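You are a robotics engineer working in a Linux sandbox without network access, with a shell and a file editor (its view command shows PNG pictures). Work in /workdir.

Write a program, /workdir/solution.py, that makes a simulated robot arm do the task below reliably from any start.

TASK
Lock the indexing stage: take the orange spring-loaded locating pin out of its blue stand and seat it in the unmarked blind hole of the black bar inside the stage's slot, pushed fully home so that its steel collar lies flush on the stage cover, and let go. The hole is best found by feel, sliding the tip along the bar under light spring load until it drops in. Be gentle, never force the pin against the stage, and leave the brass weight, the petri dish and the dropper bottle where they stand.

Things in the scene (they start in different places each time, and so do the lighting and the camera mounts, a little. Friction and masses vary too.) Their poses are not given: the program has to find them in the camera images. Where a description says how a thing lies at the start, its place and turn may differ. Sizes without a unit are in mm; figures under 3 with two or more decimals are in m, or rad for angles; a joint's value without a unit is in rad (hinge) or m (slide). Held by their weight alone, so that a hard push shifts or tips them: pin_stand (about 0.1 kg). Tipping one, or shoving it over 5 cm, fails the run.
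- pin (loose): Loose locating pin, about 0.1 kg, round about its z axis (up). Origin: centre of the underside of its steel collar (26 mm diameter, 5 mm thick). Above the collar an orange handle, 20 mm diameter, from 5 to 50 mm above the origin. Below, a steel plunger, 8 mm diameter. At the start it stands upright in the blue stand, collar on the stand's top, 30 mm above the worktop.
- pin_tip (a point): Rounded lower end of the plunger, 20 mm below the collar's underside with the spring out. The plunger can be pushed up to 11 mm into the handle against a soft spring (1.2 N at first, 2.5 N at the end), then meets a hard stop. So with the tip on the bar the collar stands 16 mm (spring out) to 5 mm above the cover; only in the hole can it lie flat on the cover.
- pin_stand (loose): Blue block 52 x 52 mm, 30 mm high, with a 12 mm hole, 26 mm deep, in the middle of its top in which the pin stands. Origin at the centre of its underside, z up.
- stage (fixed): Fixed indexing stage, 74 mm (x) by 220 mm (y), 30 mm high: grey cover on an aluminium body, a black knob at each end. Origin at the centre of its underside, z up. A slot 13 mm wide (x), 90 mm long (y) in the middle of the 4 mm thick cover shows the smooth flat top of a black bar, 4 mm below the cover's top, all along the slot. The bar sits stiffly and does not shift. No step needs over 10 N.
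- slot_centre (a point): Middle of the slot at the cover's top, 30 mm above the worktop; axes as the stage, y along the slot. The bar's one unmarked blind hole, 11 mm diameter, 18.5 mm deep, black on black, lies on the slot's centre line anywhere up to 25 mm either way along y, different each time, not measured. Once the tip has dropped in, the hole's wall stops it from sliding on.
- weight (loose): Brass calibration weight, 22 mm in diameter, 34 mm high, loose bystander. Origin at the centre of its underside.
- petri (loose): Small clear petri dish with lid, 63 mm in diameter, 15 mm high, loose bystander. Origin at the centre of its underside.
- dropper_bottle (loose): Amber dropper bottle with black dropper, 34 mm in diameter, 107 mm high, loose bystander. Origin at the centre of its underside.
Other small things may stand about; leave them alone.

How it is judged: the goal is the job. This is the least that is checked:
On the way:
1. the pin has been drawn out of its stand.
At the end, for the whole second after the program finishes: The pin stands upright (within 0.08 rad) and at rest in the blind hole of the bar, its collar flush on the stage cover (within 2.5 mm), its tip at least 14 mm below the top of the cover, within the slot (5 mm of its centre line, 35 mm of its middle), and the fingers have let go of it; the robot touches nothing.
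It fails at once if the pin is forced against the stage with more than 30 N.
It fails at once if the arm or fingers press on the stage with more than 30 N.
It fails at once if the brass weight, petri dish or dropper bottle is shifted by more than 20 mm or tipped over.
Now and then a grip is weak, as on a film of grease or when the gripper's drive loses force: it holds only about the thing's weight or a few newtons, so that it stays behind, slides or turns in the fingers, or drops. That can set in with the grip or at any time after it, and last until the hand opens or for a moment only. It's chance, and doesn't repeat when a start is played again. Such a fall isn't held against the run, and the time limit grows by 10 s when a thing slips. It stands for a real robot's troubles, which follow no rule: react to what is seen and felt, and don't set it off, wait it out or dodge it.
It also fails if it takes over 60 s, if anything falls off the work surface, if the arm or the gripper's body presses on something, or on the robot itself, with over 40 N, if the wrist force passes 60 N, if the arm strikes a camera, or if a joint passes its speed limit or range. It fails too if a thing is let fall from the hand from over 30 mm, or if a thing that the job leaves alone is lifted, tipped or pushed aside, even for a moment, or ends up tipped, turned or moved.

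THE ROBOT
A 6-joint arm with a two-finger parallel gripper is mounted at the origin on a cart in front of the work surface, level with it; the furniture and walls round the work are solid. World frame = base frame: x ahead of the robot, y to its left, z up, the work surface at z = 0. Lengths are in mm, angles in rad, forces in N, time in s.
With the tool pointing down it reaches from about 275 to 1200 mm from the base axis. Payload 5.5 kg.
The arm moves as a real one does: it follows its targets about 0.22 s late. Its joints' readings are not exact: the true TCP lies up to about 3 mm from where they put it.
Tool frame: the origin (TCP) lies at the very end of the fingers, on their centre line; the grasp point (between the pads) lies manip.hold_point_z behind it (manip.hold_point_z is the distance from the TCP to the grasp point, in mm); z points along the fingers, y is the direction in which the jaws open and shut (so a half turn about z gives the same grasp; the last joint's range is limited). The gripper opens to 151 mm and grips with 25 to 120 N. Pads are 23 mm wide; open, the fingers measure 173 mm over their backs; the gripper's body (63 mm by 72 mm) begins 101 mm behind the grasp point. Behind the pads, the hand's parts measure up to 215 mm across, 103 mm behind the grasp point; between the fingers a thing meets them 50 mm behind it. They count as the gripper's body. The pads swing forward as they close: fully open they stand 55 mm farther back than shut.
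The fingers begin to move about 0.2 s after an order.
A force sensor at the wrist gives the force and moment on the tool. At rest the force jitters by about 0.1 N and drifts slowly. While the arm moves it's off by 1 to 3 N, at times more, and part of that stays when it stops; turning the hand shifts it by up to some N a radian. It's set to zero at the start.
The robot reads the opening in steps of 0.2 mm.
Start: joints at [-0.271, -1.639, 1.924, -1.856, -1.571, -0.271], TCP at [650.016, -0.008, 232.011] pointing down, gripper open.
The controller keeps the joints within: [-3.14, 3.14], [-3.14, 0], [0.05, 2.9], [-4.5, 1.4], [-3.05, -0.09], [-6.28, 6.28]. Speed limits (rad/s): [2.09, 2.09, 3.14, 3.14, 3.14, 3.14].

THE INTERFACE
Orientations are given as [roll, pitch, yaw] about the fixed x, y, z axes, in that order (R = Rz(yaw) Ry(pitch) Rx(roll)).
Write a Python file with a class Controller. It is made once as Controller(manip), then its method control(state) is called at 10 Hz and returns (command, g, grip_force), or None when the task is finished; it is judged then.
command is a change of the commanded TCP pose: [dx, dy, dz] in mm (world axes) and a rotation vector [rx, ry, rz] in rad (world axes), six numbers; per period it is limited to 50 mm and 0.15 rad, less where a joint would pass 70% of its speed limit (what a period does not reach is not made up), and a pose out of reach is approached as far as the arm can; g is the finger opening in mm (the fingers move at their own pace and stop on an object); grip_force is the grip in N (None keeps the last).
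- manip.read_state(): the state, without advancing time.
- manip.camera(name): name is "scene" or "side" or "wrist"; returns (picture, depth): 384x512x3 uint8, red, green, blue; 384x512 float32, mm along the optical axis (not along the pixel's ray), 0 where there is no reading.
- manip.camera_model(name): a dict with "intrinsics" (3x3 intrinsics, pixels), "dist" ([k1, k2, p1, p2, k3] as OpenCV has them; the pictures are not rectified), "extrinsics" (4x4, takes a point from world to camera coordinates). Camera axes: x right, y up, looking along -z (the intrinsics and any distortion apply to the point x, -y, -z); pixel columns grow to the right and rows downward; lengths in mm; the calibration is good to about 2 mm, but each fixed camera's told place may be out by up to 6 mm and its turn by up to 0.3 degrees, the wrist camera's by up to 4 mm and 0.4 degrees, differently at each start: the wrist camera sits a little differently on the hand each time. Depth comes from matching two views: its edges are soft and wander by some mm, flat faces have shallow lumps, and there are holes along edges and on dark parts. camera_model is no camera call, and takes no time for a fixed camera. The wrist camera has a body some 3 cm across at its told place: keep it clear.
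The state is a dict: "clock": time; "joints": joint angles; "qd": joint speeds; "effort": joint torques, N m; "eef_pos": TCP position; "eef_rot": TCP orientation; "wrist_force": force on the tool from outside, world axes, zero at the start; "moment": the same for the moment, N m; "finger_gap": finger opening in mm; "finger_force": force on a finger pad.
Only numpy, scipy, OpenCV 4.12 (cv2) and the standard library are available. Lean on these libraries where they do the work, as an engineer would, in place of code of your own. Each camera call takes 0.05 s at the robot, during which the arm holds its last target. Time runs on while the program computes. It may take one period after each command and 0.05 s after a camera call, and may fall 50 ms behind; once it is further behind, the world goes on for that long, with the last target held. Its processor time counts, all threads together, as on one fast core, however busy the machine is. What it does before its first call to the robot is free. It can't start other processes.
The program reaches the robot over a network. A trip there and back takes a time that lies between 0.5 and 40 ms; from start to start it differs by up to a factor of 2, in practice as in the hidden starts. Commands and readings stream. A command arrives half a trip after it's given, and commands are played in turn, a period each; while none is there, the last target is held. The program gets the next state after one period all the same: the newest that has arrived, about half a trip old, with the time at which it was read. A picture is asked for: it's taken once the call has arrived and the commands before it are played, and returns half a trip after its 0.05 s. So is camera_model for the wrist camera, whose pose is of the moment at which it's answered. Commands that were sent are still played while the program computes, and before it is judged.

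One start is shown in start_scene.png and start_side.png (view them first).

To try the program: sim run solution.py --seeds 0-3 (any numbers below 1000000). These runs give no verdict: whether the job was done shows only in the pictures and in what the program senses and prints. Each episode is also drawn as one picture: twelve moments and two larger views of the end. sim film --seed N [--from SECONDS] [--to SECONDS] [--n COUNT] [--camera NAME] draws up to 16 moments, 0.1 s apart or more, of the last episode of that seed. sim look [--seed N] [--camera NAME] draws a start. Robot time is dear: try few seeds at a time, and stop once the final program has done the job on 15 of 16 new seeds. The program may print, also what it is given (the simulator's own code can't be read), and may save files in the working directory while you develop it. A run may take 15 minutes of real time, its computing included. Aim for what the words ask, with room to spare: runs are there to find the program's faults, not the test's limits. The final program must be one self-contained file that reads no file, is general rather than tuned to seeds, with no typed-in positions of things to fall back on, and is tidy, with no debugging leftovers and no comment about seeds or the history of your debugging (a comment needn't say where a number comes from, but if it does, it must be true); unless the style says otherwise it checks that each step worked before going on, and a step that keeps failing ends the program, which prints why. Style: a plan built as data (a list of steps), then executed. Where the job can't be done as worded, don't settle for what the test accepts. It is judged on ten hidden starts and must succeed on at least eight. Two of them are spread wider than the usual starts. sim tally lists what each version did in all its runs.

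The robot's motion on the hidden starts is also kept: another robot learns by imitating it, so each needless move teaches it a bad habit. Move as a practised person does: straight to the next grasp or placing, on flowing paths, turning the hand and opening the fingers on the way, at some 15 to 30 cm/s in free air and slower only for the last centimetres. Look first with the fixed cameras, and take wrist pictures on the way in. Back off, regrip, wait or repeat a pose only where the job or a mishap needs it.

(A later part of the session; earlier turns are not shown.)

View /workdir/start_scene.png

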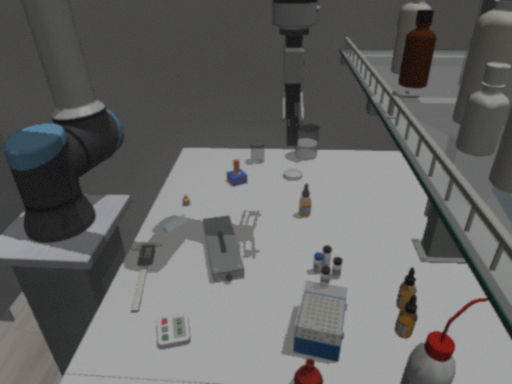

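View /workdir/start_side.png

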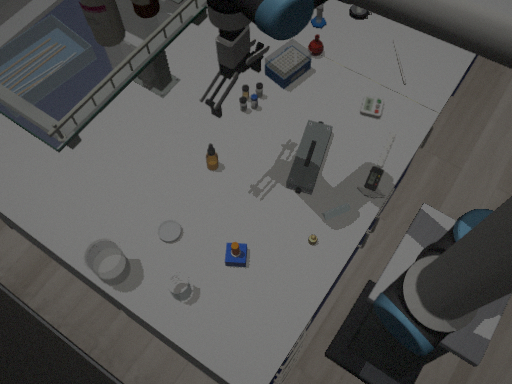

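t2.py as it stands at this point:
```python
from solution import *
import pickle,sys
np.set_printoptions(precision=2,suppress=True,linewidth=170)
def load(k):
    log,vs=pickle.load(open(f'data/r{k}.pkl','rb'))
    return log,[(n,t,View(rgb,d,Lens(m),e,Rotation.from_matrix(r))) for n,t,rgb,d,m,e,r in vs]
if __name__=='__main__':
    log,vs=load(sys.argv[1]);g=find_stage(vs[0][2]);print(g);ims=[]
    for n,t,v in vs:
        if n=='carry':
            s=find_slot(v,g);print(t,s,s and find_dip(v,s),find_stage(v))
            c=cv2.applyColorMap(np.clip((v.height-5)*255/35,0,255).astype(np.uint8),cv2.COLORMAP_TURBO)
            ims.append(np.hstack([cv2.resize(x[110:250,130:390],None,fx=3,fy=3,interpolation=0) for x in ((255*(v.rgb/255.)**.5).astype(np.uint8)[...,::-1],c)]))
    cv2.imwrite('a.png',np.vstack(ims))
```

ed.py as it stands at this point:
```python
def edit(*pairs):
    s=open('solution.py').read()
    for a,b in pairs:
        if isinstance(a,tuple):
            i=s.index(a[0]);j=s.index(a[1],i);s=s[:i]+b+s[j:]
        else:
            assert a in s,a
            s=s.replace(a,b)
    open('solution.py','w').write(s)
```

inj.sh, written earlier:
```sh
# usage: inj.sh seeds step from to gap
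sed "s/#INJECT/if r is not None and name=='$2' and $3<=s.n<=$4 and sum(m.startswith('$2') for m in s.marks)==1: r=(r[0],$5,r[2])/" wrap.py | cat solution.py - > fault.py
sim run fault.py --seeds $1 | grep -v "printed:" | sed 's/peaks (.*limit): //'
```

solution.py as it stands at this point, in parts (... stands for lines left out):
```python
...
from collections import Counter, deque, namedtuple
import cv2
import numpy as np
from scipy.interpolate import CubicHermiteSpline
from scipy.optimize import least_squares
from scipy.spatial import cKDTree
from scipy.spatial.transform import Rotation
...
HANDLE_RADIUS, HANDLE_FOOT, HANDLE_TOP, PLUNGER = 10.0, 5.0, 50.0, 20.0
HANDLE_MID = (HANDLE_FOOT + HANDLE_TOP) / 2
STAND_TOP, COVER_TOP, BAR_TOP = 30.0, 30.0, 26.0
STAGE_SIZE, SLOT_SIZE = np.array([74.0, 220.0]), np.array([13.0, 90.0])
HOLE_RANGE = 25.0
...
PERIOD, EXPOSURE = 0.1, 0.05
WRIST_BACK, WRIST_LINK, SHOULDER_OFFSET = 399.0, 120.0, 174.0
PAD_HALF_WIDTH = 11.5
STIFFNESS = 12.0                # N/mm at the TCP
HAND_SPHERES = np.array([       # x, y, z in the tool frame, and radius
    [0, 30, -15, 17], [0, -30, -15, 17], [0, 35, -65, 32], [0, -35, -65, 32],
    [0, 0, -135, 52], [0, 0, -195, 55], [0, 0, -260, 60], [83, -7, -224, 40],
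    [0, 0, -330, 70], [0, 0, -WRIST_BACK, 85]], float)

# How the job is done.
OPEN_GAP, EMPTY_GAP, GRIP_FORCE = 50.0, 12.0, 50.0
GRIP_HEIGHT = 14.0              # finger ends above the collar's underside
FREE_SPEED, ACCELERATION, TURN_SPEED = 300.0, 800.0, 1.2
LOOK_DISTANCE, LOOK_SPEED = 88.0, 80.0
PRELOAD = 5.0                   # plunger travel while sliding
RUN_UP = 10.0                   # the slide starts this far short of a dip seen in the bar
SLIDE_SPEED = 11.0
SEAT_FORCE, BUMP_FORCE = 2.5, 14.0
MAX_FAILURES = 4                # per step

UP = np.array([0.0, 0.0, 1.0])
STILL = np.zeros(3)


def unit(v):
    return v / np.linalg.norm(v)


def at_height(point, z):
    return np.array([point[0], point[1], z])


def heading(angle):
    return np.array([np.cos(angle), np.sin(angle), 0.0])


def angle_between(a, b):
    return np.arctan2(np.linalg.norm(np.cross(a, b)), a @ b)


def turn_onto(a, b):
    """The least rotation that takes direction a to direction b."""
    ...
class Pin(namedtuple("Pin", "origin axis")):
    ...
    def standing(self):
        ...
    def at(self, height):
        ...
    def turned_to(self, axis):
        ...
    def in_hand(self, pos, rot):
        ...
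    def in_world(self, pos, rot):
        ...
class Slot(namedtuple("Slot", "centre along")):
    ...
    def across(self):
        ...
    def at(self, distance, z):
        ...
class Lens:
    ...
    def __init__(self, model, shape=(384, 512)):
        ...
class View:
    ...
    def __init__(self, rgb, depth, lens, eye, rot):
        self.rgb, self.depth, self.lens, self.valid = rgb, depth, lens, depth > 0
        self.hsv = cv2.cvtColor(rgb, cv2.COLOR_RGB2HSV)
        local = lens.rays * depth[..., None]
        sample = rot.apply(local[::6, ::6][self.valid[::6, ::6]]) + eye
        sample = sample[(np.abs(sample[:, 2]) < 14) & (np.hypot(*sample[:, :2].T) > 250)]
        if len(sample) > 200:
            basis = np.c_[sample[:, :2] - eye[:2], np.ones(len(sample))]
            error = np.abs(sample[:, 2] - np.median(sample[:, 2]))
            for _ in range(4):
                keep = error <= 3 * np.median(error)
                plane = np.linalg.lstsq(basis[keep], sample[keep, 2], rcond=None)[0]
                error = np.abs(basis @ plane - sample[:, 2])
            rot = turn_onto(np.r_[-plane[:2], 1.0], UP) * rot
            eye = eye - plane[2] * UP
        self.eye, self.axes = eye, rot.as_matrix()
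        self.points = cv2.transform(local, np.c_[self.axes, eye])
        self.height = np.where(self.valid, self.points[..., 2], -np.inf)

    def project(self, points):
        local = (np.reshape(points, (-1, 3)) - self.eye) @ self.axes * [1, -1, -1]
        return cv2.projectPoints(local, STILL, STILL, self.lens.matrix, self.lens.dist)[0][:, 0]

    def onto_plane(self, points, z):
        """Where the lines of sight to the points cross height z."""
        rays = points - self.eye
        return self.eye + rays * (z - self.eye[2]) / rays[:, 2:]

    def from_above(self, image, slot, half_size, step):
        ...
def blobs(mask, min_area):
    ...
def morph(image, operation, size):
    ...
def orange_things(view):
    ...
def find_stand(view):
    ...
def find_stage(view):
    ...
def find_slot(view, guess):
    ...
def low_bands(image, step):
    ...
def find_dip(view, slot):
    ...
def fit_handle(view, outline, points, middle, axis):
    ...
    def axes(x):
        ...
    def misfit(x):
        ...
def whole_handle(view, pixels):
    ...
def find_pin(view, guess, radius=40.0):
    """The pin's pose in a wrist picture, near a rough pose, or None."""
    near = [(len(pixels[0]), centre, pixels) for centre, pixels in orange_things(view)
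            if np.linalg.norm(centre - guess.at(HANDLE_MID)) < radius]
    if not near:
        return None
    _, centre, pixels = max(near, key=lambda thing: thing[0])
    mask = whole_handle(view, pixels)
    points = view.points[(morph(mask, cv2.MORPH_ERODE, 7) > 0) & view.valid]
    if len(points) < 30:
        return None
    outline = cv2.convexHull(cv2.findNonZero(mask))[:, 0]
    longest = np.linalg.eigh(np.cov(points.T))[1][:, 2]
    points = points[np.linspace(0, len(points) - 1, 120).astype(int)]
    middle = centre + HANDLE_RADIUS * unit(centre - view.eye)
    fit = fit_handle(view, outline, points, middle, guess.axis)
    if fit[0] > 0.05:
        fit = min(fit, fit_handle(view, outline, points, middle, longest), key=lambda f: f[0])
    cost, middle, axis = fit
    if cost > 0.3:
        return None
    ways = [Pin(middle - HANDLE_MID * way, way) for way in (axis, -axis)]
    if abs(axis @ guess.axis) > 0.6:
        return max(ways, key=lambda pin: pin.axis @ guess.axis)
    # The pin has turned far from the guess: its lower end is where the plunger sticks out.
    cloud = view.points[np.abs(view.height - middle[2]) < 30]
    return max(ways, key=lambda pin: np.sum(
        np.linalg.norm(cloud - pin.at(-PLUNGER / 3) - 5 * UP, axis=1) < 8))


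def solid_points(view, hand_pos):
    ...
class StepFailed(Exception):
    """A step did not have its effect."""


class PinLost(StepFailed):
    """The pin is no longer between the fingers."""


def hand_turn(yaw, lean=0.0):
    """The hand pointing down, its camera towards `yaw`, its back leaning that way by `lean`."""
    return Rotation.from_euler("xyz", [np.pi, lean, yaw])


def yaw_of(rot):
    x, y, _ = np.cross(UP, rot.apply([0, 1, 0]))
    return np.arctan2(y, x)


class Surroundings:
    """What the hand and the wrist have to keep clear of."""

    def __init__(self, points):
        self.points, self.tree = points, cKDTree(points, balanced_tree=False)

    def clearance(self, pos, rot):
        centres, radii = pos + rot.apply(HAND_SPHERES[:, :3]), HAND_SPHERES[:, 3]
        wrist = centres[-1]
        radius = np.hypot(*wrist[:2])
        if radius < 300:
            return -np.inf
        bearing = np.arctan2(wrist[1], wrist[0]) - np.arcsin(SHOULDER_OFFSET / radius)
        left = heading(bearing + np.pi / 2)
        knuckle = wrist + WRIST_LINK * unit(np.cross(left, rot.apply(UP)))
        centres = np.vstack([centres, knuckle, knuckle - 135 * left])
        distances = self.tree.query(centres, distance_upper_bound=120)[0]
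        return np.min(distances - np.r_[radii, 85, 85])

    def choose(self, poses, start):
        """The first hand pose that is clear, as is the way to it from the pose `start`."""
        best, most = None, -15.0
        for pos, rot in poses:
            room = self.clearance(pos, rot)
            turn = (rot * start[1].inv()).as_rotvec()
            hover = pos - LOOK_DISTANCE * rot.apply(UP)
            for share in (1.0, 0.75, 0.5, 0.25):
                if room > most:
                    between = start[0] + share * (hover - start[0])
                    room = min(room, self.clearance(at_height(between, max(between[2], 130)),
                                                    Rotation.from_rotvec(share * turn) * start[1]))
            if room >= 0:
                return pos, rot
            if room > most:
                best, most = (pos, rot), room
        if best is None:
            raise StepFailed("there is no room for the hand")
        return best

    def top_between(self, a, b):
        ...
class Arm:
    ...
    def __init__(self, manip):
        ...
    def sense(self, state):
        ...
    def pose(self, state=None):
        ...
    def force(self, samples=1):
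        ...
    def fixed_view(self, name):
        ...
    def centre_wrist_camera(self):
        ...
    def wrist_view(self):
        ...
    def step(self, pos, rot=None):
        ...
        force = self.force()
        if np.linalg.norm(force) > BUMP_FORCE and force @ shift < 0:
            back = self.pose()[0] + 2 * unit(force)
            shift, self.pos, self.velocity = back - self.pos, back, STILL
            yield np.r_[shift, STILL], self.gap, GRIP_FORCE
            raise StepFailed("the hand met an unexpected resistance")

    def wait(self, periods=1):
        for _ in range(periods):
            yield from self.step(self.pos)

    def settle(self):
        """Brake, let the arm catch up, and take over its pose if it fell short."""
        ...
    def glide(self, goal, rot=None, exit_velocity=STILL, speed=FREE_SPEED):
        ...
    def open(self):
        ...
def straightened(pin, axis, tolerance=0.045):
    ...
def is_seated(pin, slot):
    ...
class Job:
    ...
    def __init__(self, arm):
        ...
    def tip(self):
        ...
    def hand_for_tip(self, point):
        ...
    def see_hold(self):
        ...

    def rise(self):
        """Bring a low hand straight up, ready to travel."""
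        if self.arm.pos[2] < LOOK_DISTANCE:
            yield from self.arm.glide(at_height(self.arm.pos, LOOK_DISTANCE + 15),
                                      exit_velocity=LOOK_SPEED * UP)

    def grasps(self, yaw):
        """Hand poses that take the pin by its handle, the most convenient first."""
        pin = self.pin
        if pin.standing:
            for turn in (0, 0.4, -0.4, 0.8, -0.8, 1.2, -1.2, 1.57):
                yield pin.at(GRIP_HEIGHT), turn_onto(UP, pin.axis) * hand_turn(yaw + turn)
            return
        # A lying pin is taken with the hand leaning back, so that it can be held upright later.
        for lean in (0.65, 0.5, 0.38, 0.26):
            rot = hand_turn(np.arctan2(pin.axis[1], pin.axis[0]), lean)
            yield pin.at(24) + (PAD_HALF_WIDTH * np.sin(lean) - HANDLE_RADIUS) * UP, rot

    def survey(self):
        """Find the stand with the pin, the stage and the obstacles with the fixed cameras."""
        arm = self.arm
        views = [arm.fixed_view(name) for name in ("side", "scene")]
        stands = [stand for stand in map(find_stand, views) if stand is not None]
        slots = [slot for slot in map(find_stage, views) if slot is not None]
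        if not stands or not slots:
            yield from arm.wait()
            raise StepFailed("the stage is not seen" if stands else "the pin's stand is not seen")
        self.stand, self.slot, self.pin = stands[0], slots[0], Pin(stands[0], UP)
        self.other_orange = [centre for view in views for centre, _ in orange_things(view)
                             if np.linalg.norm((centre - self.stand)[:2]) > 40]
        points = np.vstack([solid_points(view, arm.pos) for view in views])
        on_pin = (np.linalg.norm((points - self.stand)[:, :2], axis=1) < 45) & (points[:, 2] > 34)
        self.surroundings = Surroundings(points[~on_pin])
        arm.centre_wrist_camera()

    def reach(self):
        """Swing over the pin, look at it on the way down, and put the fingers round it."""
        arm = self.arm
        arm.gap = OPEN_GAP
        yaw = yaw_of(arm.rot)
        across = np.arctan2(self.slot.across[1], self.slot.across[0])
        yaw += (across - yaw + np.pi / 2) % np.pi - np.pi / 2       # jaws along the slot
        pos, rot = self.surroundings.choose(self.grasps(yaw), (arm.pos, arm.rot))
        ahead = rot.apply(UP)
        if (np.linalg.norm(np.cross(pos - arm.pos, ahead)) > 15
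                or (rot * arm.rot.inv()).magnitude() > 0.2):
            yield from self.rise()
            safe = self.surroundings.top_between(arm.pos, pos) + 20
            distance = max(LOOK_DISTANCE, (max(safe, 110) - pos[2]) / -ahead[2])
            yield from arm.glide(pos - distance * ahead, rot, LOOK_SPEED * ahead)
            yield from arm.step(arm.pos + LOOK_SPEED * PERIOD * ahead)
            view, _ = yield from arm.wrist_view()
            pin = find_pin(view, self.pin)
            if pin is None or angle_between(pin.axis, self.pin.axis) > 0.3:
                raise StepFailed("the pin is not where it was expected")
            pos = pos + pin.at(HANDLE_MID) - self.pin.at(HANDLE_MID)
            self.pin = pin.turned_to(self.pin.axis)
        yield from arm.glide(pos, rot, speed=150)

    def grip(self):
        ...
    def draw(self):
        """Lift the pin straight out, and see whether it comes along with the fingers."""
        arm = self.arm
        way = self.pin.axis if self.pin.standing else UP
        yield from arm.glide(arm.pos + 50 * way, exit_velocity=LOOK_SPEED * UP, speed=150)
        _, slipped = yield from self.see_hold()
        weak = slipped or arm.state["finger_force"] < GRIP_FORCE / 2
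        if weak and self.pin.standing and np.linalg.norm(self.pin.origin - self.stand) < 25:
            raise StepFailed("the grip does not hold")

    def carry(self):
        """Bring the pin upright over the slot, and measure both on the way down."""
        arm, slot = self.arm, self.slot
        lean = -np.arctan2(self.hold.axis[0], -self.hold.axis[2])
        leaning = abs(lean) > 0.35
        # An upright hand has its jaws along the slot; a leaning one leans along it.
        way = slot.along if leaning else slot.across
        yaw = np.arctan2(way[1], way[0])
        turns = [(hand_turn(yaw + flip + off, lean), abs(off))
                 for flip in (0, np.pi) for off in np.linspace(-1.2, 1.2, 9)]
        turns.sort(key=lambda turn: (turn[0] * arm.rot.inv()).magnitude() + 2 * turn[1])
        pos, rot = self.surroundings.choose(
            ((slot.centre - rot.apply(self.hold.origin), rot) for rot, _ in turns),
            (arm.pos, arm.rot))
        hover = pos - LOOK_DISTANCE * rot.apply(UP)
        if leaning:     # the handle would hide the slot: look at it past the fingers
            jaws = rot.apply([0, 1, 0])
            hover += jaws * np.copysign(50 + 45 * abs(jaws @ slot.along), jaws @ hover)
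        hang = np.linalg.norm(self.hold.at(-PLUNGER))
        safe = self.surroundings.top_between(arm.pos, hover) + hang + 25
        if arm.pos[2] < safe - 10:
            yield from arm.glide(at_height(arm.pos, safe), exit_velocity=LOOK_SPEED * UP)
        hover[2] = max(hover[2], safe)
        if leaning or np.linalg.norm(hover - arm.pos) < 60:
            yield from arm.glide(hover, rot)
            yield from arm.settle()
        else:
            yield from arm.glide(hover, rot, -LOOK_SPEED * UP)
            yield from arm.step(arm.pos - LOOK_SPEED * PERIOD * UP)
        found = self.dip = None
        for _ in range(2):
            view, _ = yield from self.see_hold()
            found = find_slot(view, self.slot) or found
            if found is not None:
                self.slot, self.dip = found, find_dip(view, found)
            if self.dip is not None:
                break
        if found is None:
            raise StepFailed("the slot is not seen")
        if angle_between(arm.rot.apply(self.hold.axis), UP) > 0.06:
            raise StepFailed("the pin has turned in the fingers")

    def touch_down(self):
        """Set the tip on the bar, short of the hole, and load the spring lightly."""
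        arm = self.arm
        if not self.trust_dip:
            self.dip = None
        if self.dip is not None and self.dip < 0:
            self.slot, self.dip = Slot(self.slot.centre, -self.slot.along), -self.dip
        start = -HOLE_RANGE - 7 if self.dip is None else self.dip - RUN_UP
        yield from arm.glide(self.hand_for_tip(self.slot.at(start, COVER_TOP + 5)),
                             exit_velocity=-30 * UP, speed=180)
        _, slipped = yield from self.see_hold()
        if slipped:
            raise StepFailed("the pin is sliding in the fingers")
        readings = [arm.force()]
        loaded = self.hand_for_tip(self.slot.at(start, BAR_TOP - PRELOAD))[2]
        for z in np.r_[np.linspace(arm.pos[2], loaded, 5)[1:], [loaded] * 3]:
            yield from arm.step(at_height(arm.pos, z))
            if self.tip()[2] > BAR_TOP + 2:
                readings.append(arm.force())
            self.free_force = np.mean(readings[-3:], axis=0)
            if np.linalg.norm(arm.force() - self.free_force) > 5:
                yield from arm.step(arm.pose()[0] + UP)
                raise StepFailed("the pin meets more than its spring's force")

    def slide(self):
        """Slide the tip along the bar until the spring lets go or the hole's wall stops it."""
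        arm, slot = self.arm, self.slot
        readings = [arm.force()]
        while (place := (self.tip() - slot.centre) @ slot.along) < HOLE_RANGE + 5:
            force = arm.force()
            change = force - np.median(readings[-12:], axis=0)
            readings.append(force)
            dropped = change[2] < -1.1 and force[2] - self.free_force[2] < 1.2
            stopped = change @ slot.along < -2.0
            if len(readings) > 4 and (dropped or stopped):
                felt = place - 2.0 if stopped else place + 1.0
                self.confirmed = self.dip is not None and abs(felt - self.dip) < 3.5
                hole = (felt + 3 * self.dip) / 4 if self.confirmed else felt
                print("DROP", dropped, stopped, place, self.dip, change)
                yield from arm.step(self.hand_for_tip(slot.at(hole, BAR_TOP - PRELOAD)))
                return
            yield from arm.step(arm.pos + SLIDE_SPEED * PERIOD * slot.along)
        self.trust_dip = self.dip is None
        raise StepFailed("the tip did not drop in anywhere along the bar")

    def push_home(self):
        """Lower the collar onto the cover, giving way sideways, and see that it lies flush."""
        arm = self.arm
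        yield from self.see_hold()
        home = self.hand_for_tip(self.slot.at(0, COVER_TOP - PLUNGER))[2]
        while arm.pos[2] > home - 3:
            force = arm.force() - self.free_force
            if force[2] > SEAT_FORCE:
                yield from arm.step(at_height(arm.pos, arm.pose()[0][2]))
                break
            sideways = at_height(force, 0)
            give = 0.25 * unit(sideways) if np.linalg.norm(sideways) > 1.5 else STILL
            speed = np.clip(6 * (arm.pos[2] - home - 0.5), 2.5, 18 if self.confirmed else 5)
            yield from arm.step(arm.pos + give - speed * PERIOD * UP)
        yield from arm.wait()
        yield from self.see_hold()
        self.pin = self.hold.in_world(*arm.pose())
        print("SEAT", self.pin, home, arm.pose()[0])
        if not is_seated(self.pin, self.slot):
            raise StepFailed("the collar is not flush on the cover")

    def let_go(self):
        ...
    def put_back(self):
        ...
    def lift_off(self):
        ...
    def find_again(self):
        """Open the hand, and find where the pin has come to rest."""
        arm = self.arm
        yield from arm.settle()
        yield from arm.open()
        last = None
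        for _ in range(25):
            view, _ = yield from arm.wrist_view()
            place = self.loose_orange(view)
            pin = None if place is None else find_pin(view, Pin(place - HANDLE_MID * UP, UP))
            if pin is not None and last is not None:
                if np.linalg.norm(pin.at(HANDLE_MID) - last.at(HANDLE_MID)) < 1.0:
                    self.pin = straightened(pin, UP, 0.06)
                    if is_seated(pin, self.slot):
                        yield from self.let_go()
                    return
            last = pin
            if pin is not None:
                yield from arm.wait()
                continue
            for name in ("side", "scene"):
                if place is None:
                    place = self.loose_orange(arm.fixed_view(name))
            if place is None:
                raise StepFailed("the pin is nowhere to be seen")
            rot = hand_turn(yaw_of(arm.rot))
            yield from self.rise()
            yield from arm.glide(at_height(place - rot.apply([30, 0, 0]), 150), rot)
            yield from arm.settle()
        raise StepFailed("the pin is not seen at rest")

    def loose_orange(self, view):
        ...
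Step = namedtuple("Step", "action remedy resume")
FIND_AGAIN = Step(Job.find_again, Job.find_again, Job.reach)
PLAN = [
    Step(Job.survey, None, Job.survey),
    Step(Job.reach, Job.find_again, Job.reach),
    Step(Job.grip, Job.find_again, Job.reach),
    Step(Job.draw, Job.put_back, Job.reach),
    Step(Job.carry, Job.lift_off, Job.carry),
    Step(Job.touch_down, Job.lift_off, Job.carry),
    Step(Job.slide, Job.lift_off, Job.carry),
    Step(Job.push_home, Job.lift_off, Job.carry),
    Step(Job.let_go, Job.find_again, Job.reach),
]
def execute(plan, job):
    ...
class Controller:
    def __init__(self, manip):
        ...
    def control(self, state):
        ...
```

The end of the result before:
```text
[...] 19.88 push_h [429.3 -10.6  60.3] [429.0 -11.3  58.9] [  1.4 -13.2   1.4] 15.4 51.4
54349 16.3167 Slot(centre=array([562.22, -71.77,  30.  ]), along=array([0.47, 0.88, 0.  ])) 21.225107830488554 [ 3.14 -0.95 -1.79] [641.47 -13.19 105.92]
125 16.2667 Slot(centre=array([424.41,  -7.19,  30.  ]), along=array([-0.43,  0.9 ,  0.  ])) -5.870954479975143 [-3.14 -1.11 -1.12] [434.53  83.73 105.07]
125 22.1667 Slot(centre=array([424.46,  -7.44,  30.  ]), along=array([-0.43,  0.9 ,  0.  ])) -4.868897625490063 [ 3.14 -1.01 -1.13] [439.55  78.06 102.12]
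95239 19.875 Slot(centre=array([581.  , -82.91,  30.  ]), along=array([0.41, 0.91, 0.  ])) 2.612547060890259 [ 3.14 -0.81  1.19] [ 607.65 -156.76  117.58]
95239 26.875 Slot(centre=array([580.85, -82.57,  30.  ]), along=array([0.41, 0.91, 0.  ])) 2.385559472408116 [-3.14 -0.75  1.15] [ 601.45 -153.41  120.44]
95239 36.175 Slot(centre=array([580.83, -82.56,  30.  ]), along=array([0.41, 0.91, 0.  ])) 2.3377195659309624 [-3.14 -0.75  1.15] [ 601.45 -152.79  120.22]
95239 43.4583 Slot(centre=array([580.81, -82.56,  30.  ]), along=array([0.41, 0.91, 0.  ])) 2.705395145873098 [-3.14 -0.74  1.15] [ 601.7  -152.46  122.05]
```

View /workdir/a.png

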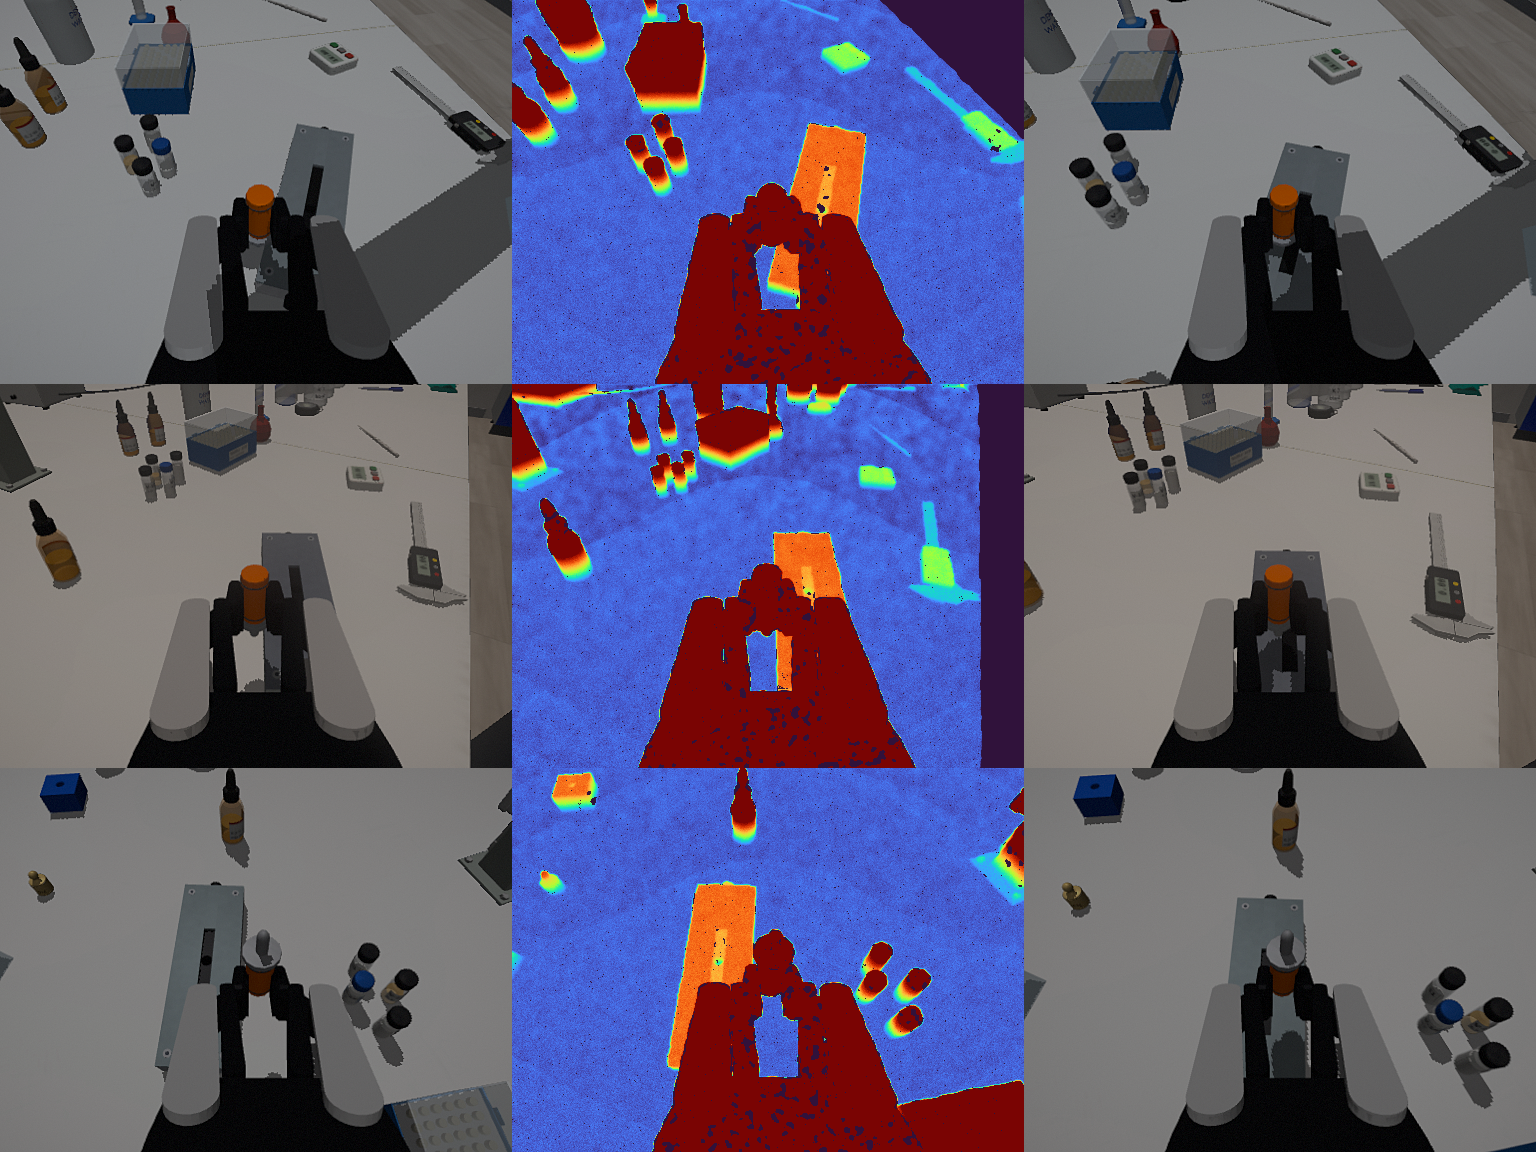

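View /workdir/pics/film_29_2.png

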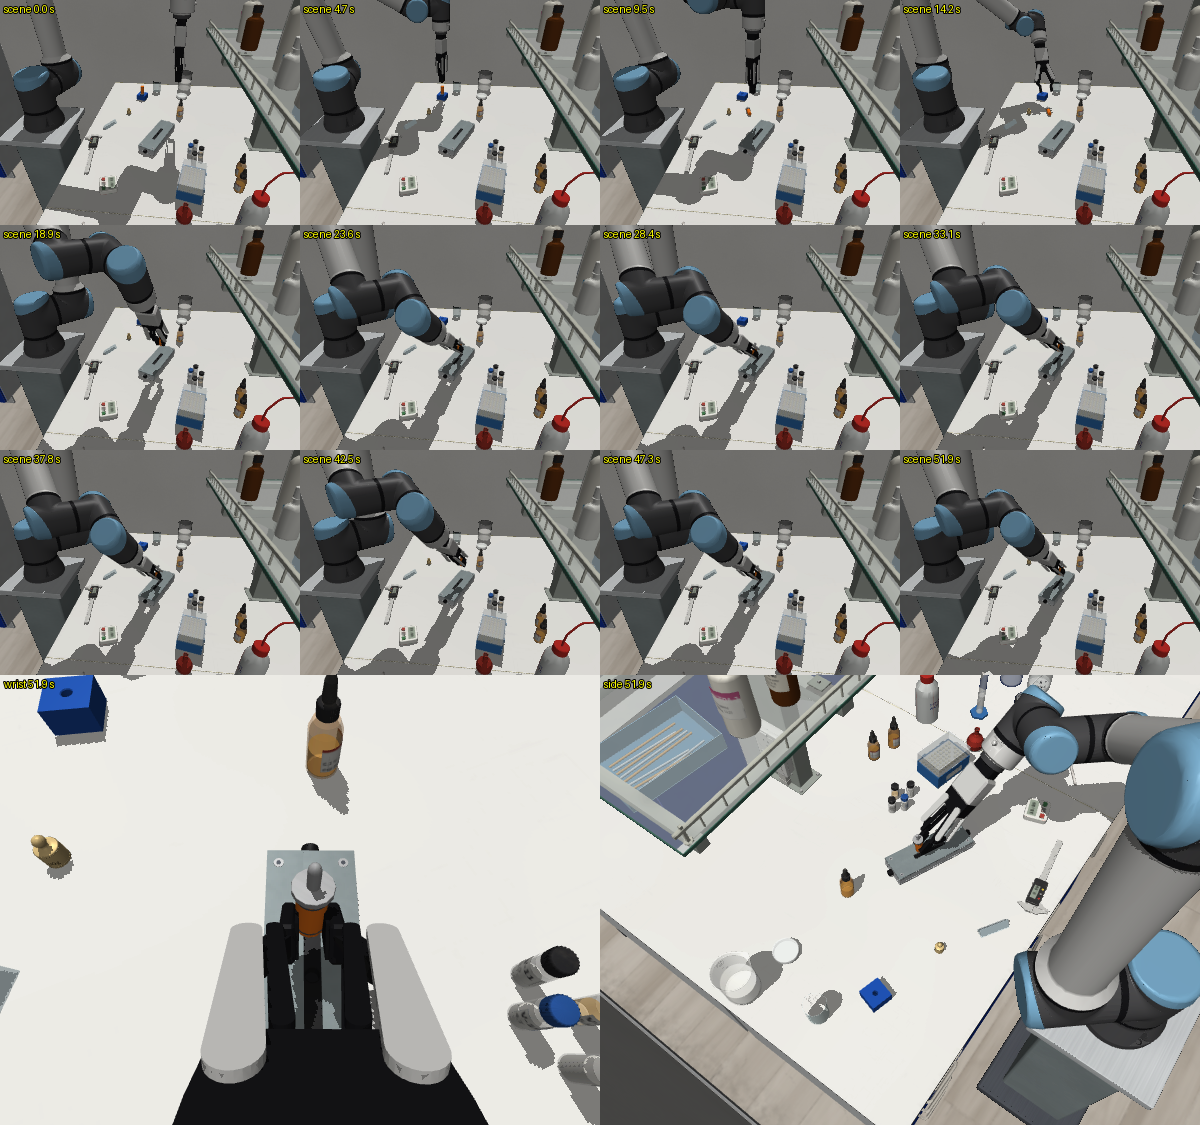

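```bash
cd /workdir; cat > t6.py <<'E'
from t2 import *
ims=[]
for k in sys.argv[1:]:
    log,vs=load(k)
    idx=[i for i,x in enumerate(vs) if x[0]=='find_again'][-1]
    for n,t,v in vs[idx-1:idx+3]:
        p=min(log,key=lambda l:abs(l[1]['clock']-t+.15))[1]['eef_pos']
        c=min((c for c,_ in orange_things(v)),key=lambda c:np.linalg.norm(c-p),default=p)
        print(k,n,t,find_pin(v,Pin(c-27*UP,UP)));ims.append(v.rgb[...,::-1])
cv2.imwrite('a.png',np.vstack([np.hstack(ims[i+1:i+4]) for i in range(0,len(ims),4)]))
E
python3 t6.py 54349 125 95239; for k in 54349 125 95239; do cp data/r$k.pkl data/rd$k.pkl; done
```

View /workdir/a.png

```text
54349 find_again 8.2583 Pin(origin=array([502.21, 169.89,  12.18]), axis=array([ 0.23, -0.97, -0.05]))
54349 find_again 8.525 Pin(origin=array([502.48, 169.93,  11.6 ]), axis=array([ 0.23, -0.97, -0.03]))
54349 reach 10.1833 Pin(origin=array([505.54, 169.74,  10.9 ]), axis=array([ 0.23, -0.97, -0.02]))
54349 draw 12.45 Pin(origin=array([505.14, 170.39,  36.34]), axis=array([ 0.24, -0.97, -0.01]))
125 find_again 7.1 Pin(origin=array([431.88, 214.93,  12.47]), axis=array([ 0.1 , -0.99, -0.06]))
125 find_again 7.3667 Pin(origin=array([432.08, 214.97,  12.54]), axis=array([ 0.1 , -0.99, -0.05]))
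125 reach 10.1333 Pin(origin=array([434.07, 217.91,  12.58]), axis=array([ 0.1 , -0.99, -0.06]))
125 draw 12.4 Pin(origin=array([434.65, 218.17,  37.86]), axis=array([ 0.1 , -0.99, -0.05]))
95239 find_again 10.4083 Pin(origin=array([527.02, 109.3 ,   8.88]), axis=array([-0.33,  0.94,  0.05]))
95239 find_again 10.675 Pin(origin=array([526.53, 109.67,   9.24]), axis=array([-0.32,  0.95,  0.05]))
95239 reach 13.9417 Pin(origin=array([511.56, 147.98,  12.83]), axis=array([ 0.31, -0.94, -0.14]))
95239 draw 16.3083 Pin(origin=array([511.86, 144.68,  37.82]), axis=array([ 0.33, -0.94, -0.13]))
```

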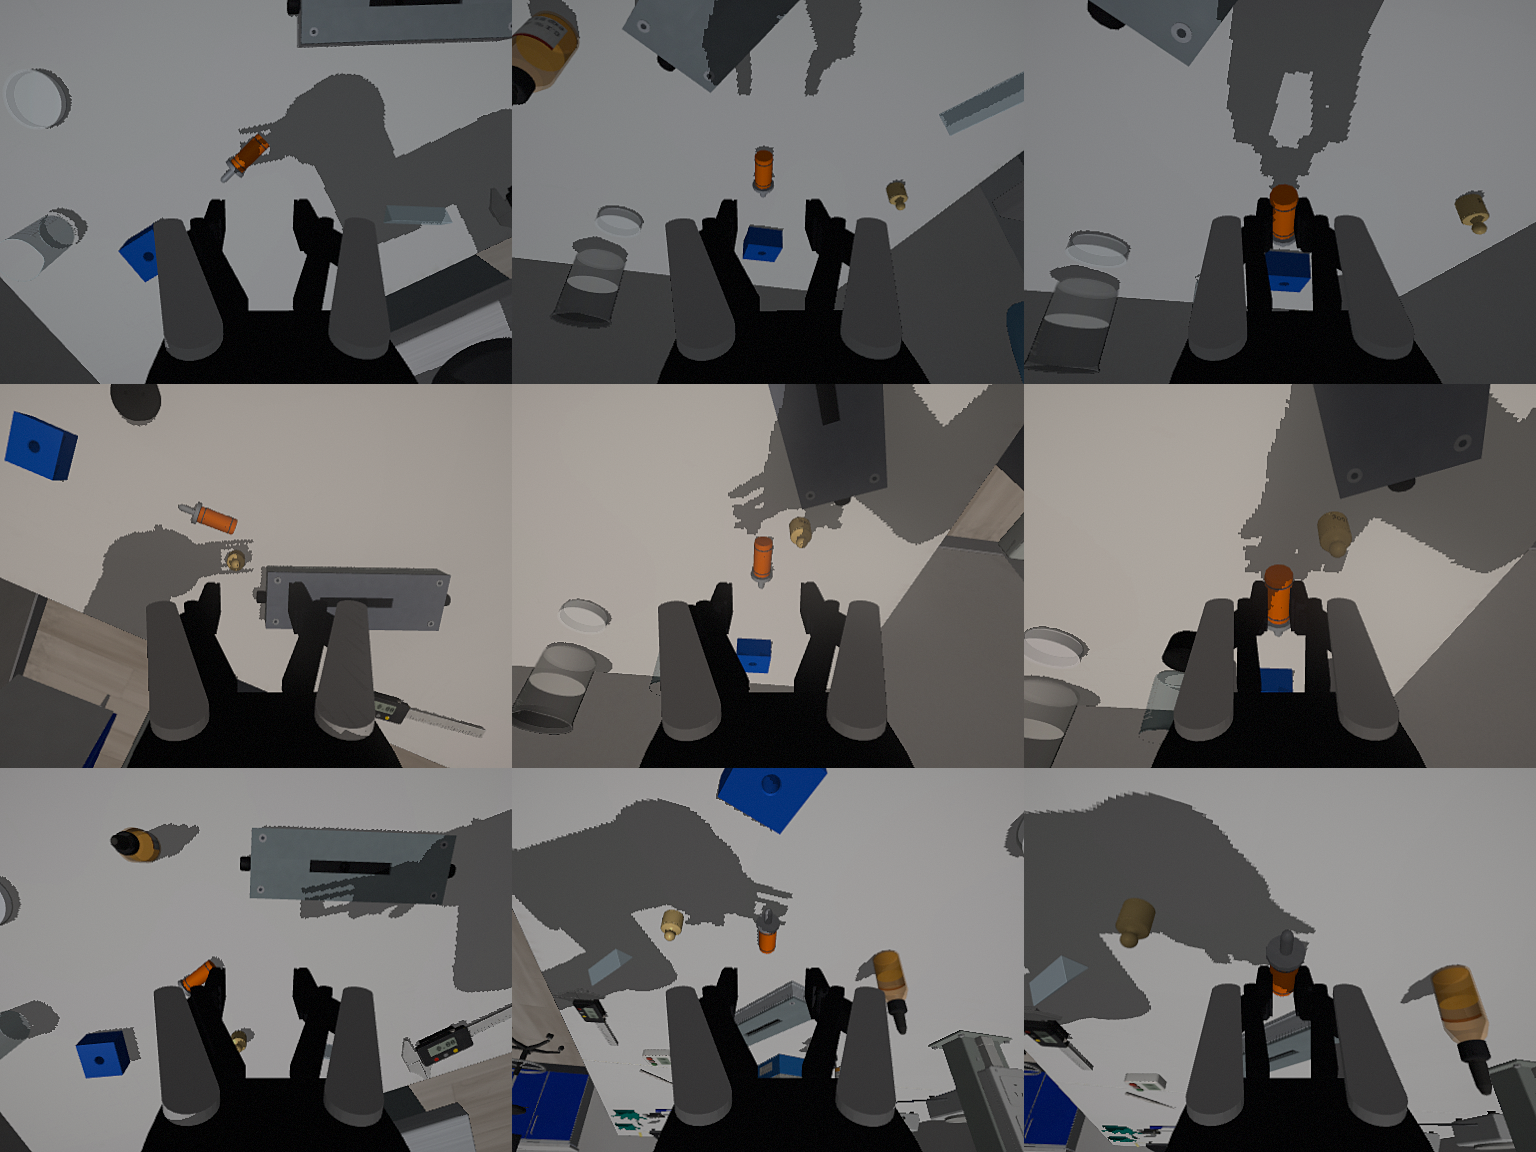

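```bash
cd /workdir; python3 - <<'E'
from ed import edit
edit(
("    def onto_plane(",'''    def sees(self, points, margin=5):
        """Whether the points are in the picture with nothing well in front of them."""
        for point, (u, v) in zip(points, np.int32(self.project(points))):
            if not (margin <= u < self.depth.shape[1] - margin
                    and margin <= v < self.depth.shape[0] - margin):
                return False
            patch = self.depth[v - margin:v + margin + 1, u - margin:u + margin + 1]
            if np.any((patch > 0) & (patch < (self.eye - point) @ self.axes[:, 2] - 45)):
                return False
        return True

    def onto_plane('''),
("""    cloud = view.points[np.abs(view.height - middle""","""    if not view.sees([middle] + [pin.at(-PLUNGER / 2) for pin in ways]):
        return None
    cloud = view.points[np.abs(view.height - middle"""),
("""        if len(sample) > 200:
""","""        if len(sample) > 200:
            ranges = np.linalg.norm(sample - eye, axis=1)
            sample = sample[ranges < max(1.8 * ranges.min(), np.percentile(ranges, 30))]
"""),
(("    def choose(","            for share in"),'''    def choose(self, approaches, start):
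        """The first approach that is clear, as is the way to it from the pose `start`."""
        best, most = None, -15.0
        for approach in approaches:
            hover, pos, rot = approach
            room = self.clearance(pos, rot)
            turn = (rot * start[1].inv()).as_rotvec()
'''),
("max(between[2], 130)","max(between[2], 100)"),
("                return pos, rot\n","                return approach\n"),
("best, most = (pos, rot), room","best, most = approach, room"),
("def hand_turn(",'''# The hand looks from `hover`, then goes on to `pos`, turned to `rot` at both.
Approach = namedtuple("Approach", "hover pos rot")


def hand_turn('''),
("    def wait(self",'''    def stop_at(self, pos):
        """Take back the command's lead over the arm, to end a motion at a place close by."""
        yield from self.step(pos)
        self.velocity = STILL

    def wait(self'''),
("yield from arm.step(arm.pose()[0] + UP)","yield from arm.stop_at(arm.pose()[0] + UP)"),
("yield from arm.step(at_height(arm.pos, arm.pose()[0][2]))","yield from arm.stop_at(at_height(arm.pos, arm.pose()[0][2]))"),
(("    def grasps(","    def survey"),'''    def grasps(self):
        """Approaches that take the pin by its handle, the most convenient first."""
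        pin = self.pin
        if pin.standing:
            yaw = bearing(np.cross(UP, self.arm.rot.apply(JAWS)))
            yaw += (bearing(self.slot.across) - yaw + np.pi / 2) % np.pi - np.pi / 2
            poses = [(pin.at(GRIP_HEIGHT), turn_onto(UP, pin.axis) * hand_turn(yaw + turn))
                     for turn in (0, 0.4, -0.4, 0.8, -0.8, 1.2, -1.2, np.pi / 2)]
        else:           # lean over the handle's end, so that the pin can be held upright later
            poses = [(pin.at(24) + (PAD_HALF_WIDTH * np.sin(lean) - HANDLE_RADIUS) * UP,
                      hand_turn(bearing(pin.axis), lean)) for lean in (0.65, 0.5, 0.38, 0.26)]
        safe = max(self.surroundings.top_between(self.arm.pos, pin.origin) + 20, 110)
        for pos, rot in poses:
            back = -rot.apply(UP)
            yield Approach(pos + max(LOOK_DISTANCE, (safe - pos[2]) / back[2]) * back, pos, rot)

    def placings(self, safe):
        """Approaches that hold the pin upright in the slot, the most convenient first."""
        slot = self.slot
        lean = -np.arctan2(self.hold.axis[0], -self.hold.axis[2])
        leaning = lean < -LEANING
        # An upright hand has its jaws along the slot; a leaning one leans along it.
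        yaw = bearing(slot.along if leaning else slot.across)
        turns = [(hand_turn(yaw + flip + off, lean), abs(off))
                 for flip in (0, np.pi) for off in np.linspace(-1.2, 1.2, 9)]
        turns.sort(key=lambda turn: (turn[0] * self.arm.rot.inv()).magnitude() + 2 * turn[1])
        for rot, _ in turns:
            pos = slot.centre - rot.apply(self.hold.origin)
            if leaning:     # the hand would hide the slot: look from further back and aside
                jaws = rot.apply(JAWS)
                back = np.clip(-75 * np.tan(lean), 60, 160) * np.cross(jaws, UP)
                aside = np.copysign(55 + 45 * abs(jaws @ slot.along), jaws @ pos) * jaws
                for side in (aside, -aside):
                    yield Approach(at_height(pos + back + side, safe), pos, rot)
            else:
                hover = pos - LOOK_DISTANCE * rot.apply(UP)
                yield Approach(at_height(hover, max(hover[2], safe)), pos, rot)

'''),
(("        yaw = yaw_of(arm.rot)\n        across","        ahead = rot"),"        hover, pos, rot = self.surroundings.choose(self.grasps(), (arm.pos, arm.rot))\n"),
(("            safe = self.surroundings.top_between(arm.pos, pos)","            yield from arm.step(arm.pos + LOOK_SPEED * PERIOD * ahead"),"            yield from arm.glide(hover, rot, LOOK_SPEED * ahead)\n"),
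(("        arm, slot = self.arm, self.slot\n        lean","            yield from arm.glide(hover, rot)\n"),'''        arm = self.arm
        hang = np.linalg.norm(self.hold.at(-PLUNGER))
        safe = self.surroundings.top_between(arm.pos, self.slot.centre) + hang + 25
        hover, _, rot = self.surroundings.choose(self.placings(safe), (arm.pos, arm.rot))
        yield from self.rise(safe)
        if angle_between(rot.apply(UP), -UP) > LEANING or np.linalg.norm(hover - arm.pos) < 60:
'''),
(("    def rise(","    def grasps"),'''    def rise(self, height=105.0):
        """Bring a low hand straight up, ready to travel."""
        arm = self.arm
        if arm.pos[2] < height - 15:
            yield from arm.glide(at_height(arm.pos, height), exit_velocity=LOOK_SPEED * UP)

'''),
(("def yaw_of","class Surroundings"),""),
("hand_turn(yaw_of(arm.rot))","hand_turn(bearing(np.cross(UP, arm.rot.apply(JAWS))))"),
("def angle_between","def bearing(v):\n    return np.arctan2(v[1], v[0])\n\n\ndef angle_between"),
("""        bearing = np.arctan2(wrist[1], wrist[0]) - np.arcsin(SHOULDER_OFFSET / radius)
        left = heading(bearing + np.pi / 2)
""","""        # The links before the wrist lie along the fifth joint's axis, then along the fourth's.
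        left = heading(bearing(wrist) + np.arccos(SHOULDER_OFFSET / radius))
"""),
("STILL = np.zeros(3)","JAWS = np.array([0.0, 1.0, 0.0])\nSTILL = np.zeros(3)"),
("PRELOAD = 5.0 ","LEANING = 0.35                  # beyond this tilt the hand hides the slot from its camera\nPRELOAD = 5.0 "),
(("        _, slipped = yield from self.see_hold()\n        if slipped:","            if self.tip()[2] > BAR"),'''        yield from self.see_hold()
        self.check_upright()
        readings = [arm.force()]
        loaded = self.hand_for_tip(self.slot.at(start, BAR_TOP - PRELOAD))
        for point in np.r_[np.linspace(arm.pos, loaded, 5)[1:], [loaded] * 3]:
            yield from arm.step(at_height(point, max(point[2], loaded[2])))
'''),
("""        if angle_between(arm.rot.apply(self.hold.axis), UP) > 0.06:
            raise StepFailed("the pin has turned in the fingers")
""","        self.check_upright()\n"),
("    def rise(",'''    def check_upright(self):
        if angle_between(self.arm.rot.apply(self.hold.axis), UP) > 0.08:
            raise StepFailed("the pin has turned in the fingers")

    def rise('''),
(("        while (place :=","        self.trust_dip = self.dip is None"),'''        end = (HOLE_RANGE if self.dip is None else self.dip) + 7
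        while (place := (self.tip() - slot.centre) @ slot.along) < end:
            force = arm.force()
            change = force - np.median(readings[-12:], axis=0)
            readings.append(force)
            dropped = change[2] < -1.1 and force[2] - self.free_force[2] < 1.2
            stopped = change @ slot.along < -2.0
            if len(readings) > 4 and (dropped or stopped):
                felt = place - 2.5 if stopped else place + 1.0
                self.confirmed = self.dip is not None and abs(felt - self.dip) < 3.5
                hole = (felt + 2 * self.dip) / 3 if self.confirmed else felt
                print("DROP", dropped, stopped, place, self.dip, change)
                lead = (arm.pos - arm.pose()[0]) @ slot.along
                yield from arm.stop_at(arm.pos + (hole - place - lead) * slot.along)
                return
            aside = (arm.force(2) - self.free_force) @ slot.across
            give = 0.25 * np.sign(aside) * (abs(aside) > 1.0) * slot.across
            yield from arm.step(arm.pos + give + SLIDE_SPEED * PERIOD * slot.along)
'''),
("anywhere along the bar","along the bar"),
)
E
sed -i 's/grep -v "printed:"/grep -v "printed:\\|HOLD.*False"/' inj.sh
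sh inj.sh 1-2 carry 5 8 24; sh inj.sh 20-21 carry 1 4 24;  sh inj.sh 22-23 carry 12 15 24; sh inj.sh 24 touch_down 2 5 24
```

```text
seed 1: ran (24.91 s, 0.05 s of it while the program computed)
  {'wrist_N': 10.95, 'joint_speed': 0.69}
    Step 'carry' failed: the pin slipped out of the fingers.
    DROP True False 12.044165795081938 14.492031440658677 [-0.62 -3.02 -3.17]
    SEAT Pin(origin=array([431.56, -17.55,  30.25]), axis=array([0.02, 0.  , 1.  ])) 53.487983336457944 [432.21  -9.81  53.53]
    END Pin(origin=array([431.61, -18.27,  30.  ]), axis=array([0.01, 0.  , 1.  ]))
    The pin is seated and released.
    KEY 125 reach@0.1 grip@3.5 draw@4.1 carry@4.7 find_again@5.8 reach@7.4 grip@11.0 draw@11.6 carry@12.3 touch_down@17.4 slide@19.7 push_home@20.7 let_go@22.5 end@23.6
seed 2: ran (23.36 s, 0.05 s of it while the program computed)
  {'wrist_N': 8.74, 'joint_speed': 0.25}
    Step 'carry' failed: the pin slipped out of the fingers.
    HOLD [-20.79   1.09   8.7 ] [ 0.82 -0.   -0.57] True 51
    DROP True False 2.5883470890266835 6.238046549394714 [ 0.98  0.09 -1.9 ]
    SEAT Pin(origin=array([579.01, -71.15,  30.14]), axis=array([-0.,  0.,  1.])) 51.47689714056108 [578.36 -75.61  51.62]
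    END Pin(origin=array([578.24, -71.09,  30.09]), axis=array([0.02, 0.03, 1.  ]))
    The pin is seated and released.
    KEY 95239 reach@0.1 grip@3.1 draw@3.7 carry@4.4 find_again@5.6 reach@8.5 grip@11.2 draw@11.8 carry@12.5 touch_down@16.3 slide@18.2 push_home@19.1 let_go@21.0 end@22.0
seed 1 drawn, picture: /workdir/pics/film_31_1.png
seed 2 drawn, picture: /workdir/pics/film_31_2.png
2 run
seed 20: ran (22.39 s, 0.05 s of it while the program computed)
  {'wrist_N': 8.56, 'joint_speed': 0.27}
    Step 'carry' failed: the pin slipped out of the fingers.
    DROP True False 4.327007356428937 3.671577114359208 [ 0.83 -0.83 -1.74]
    SEAT Pin(origin=array([ 466.34, -154.77,   30.31]), axis=array([-0.,  0.,  1.])) 55.68987272678584 [ 467.37 -158.17   55.76]
    END Pin(origin=array([ 465.88, -155.42,   30.12]), axis=array([0.01, 0.04, 1.  ]))
    The pin is seated and released.
    KEY 90613 reach@0.1 grip@2.2 draw@2.8 carry@3.5 find_again@4.3 reach@5.8 grip@10.0 draw@10.6 carry@11.2 touch_down@15.0 slide@16.9 push_home@18.2 let_go@20.0 end@21.1
seed 21: ran (18.98 s, 0.05 s of it while the program computed)
  {'wrist_N': 8.49, 'joint_speed': 0.28}
    Step 'carry' failed: the pin slipped out of the fingers.
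    DROP True False 4.5093156711125575 5.9451729160309394 [-0.24  0.34 -1.74]
    SEAT Pin(origin=array([ 528.67, -146.38,   30.14]), axis=array([-0.,  0.,  1.])) 45.09883775237626 [ 529.54 -146.17   45.12]
    END Pin(origin=array([ 527.67, -146.2 ,   29.99]), axis=array([ 0.03, -0.01,  1.  ]))
    The pin is seated and released.
    KEY 76071 reach@0.1 grip@3.0 draw@3.6 carry@4.3 find_again@5.1 reach@6.6 grip@8.6 draw@9.2 carry@9.8 touch_down@12.4 slide@13.7 push_home@14.8 let_go@16.6 end@17.7
seed 20 drawn, picture: /workdir/pics/film_33_20.png
seed 21 drawn, picture: /workdir/pics/film_33_21.png
2 run
seed 22: ran (31.52 s, 0.05 s of it while the program computed)
  {'wrist_N': 9.55, 'joint_speed': 0.31}
    Step 'draw' failed: the pin slipped out of the fingers.
    Step 'carry' failed: the pin slipped out of the fingers.
    DROP True False 2.567978135176471 6.200532507712408 [-0.11 -1.01 -2.35]
    Step 'push_home' failed: the pin is not seen in the hand.
    Step 'carry' failed: the slot is not seen.
    Step 'carry' failed: the slot is not seen.
    Giving up, step 'carry' keeps failing: the slot is not seen.
    KEY 50655 reach@0.1 grip@2.9 draw@3.5 find_again@4.2 reach@5.5 grip@6.2 draw@6.8 carry@7.5 find_again@9.4 reach@11.4 grip@14.6 draw@15.2 carry@15.9 touch_down@19.8 slide@22.3 push_home@23.2 lift_off@24.7 carry@25.5 lift_off@27.4 carry@27.8 lift_off@28.8 carry@29.2 end@30.2
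seed 23: ran (24.11 s, 0.05 s of it while the program computed)
  {'wrist_N': 9.93, 'joint_speed': 0.36}
    Step 'carry' failed: the pin slipped out of the fingers.
    DROP True False 4.447266181931146 9.078629711823574 [ 1.03  0.41 -1.64]
    SEAT Pin(origin=array([564.03,   0.45,  30.42]), axis=array([0.02, 0.05, 1.  ])) 55.03455147475293 [563.45  -4.05  55.42]
    END Pin(origin=array([563.66,   2.23,  30.22]), axis=array([0.02, 0.02, 1.  ]))
    The pin is seated and released.
    KEY 75274 reach@0.1 grip@2.5 draw@3.1 carry@3.8 find_again@5.6 reach@8.5 grip@11.1 draw@11.7 carry@12.4 touch_down@16.1 slide@18.0 push_home@18.8 let_go@21.7 end@22.8
seed 22 drawn, picture: /workdir/pics/film_35_22.png
seed 23 drawn, picture: /workdir/pics/film_35_23.png
2 run
seed 24: ran (29.47 s, 0.05 s of it while the program computed)
  {'wrist_N': 8.86, 'joint_speed': 0.33}
    HOLD [-0.68  1.18 42.43] [ 0. -0. -1.] True 0
    Step 'touch_down' failed: the pin slipped out of the fingers.
    HOLD [-24.83   0.17  14.87] [ 0.86 -0.   -0.52] True 55
    Step 'carry' failed: the pin has turned in the fingers.
    DROP True False -2.028455463018807 3.7411605690663334 [ 0.31  0.82 -1.65]
    SEAT Pin(origin=array([453.38, -11.05,  30.71]), axis=array([-0.,  0.,  1.])) 58.69901340590138 [453.42 -10.77  59.3 ]
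    END Pin(origin=array([453.29,  -8.9 ,  30.2 ]), axis=array([-0.01,  0.03,  1.  ]))
    The pin is seated and released.
    KEY 13563 reach@0.1 grip@3.3 draw@3.9 carry@4.6 touch_down@6.8 find_again@7.7 reach@10.4 grip@15.2 draw@15.8 carry@16.5 lift_off@20.1 carry@20.4 touch_down@21.4 slide@23.5 push_home@24.2 let_go@27.1 end@28.2
seed 24 drawn, picture: /workdir/pics/film_36_24.png
1 run
```

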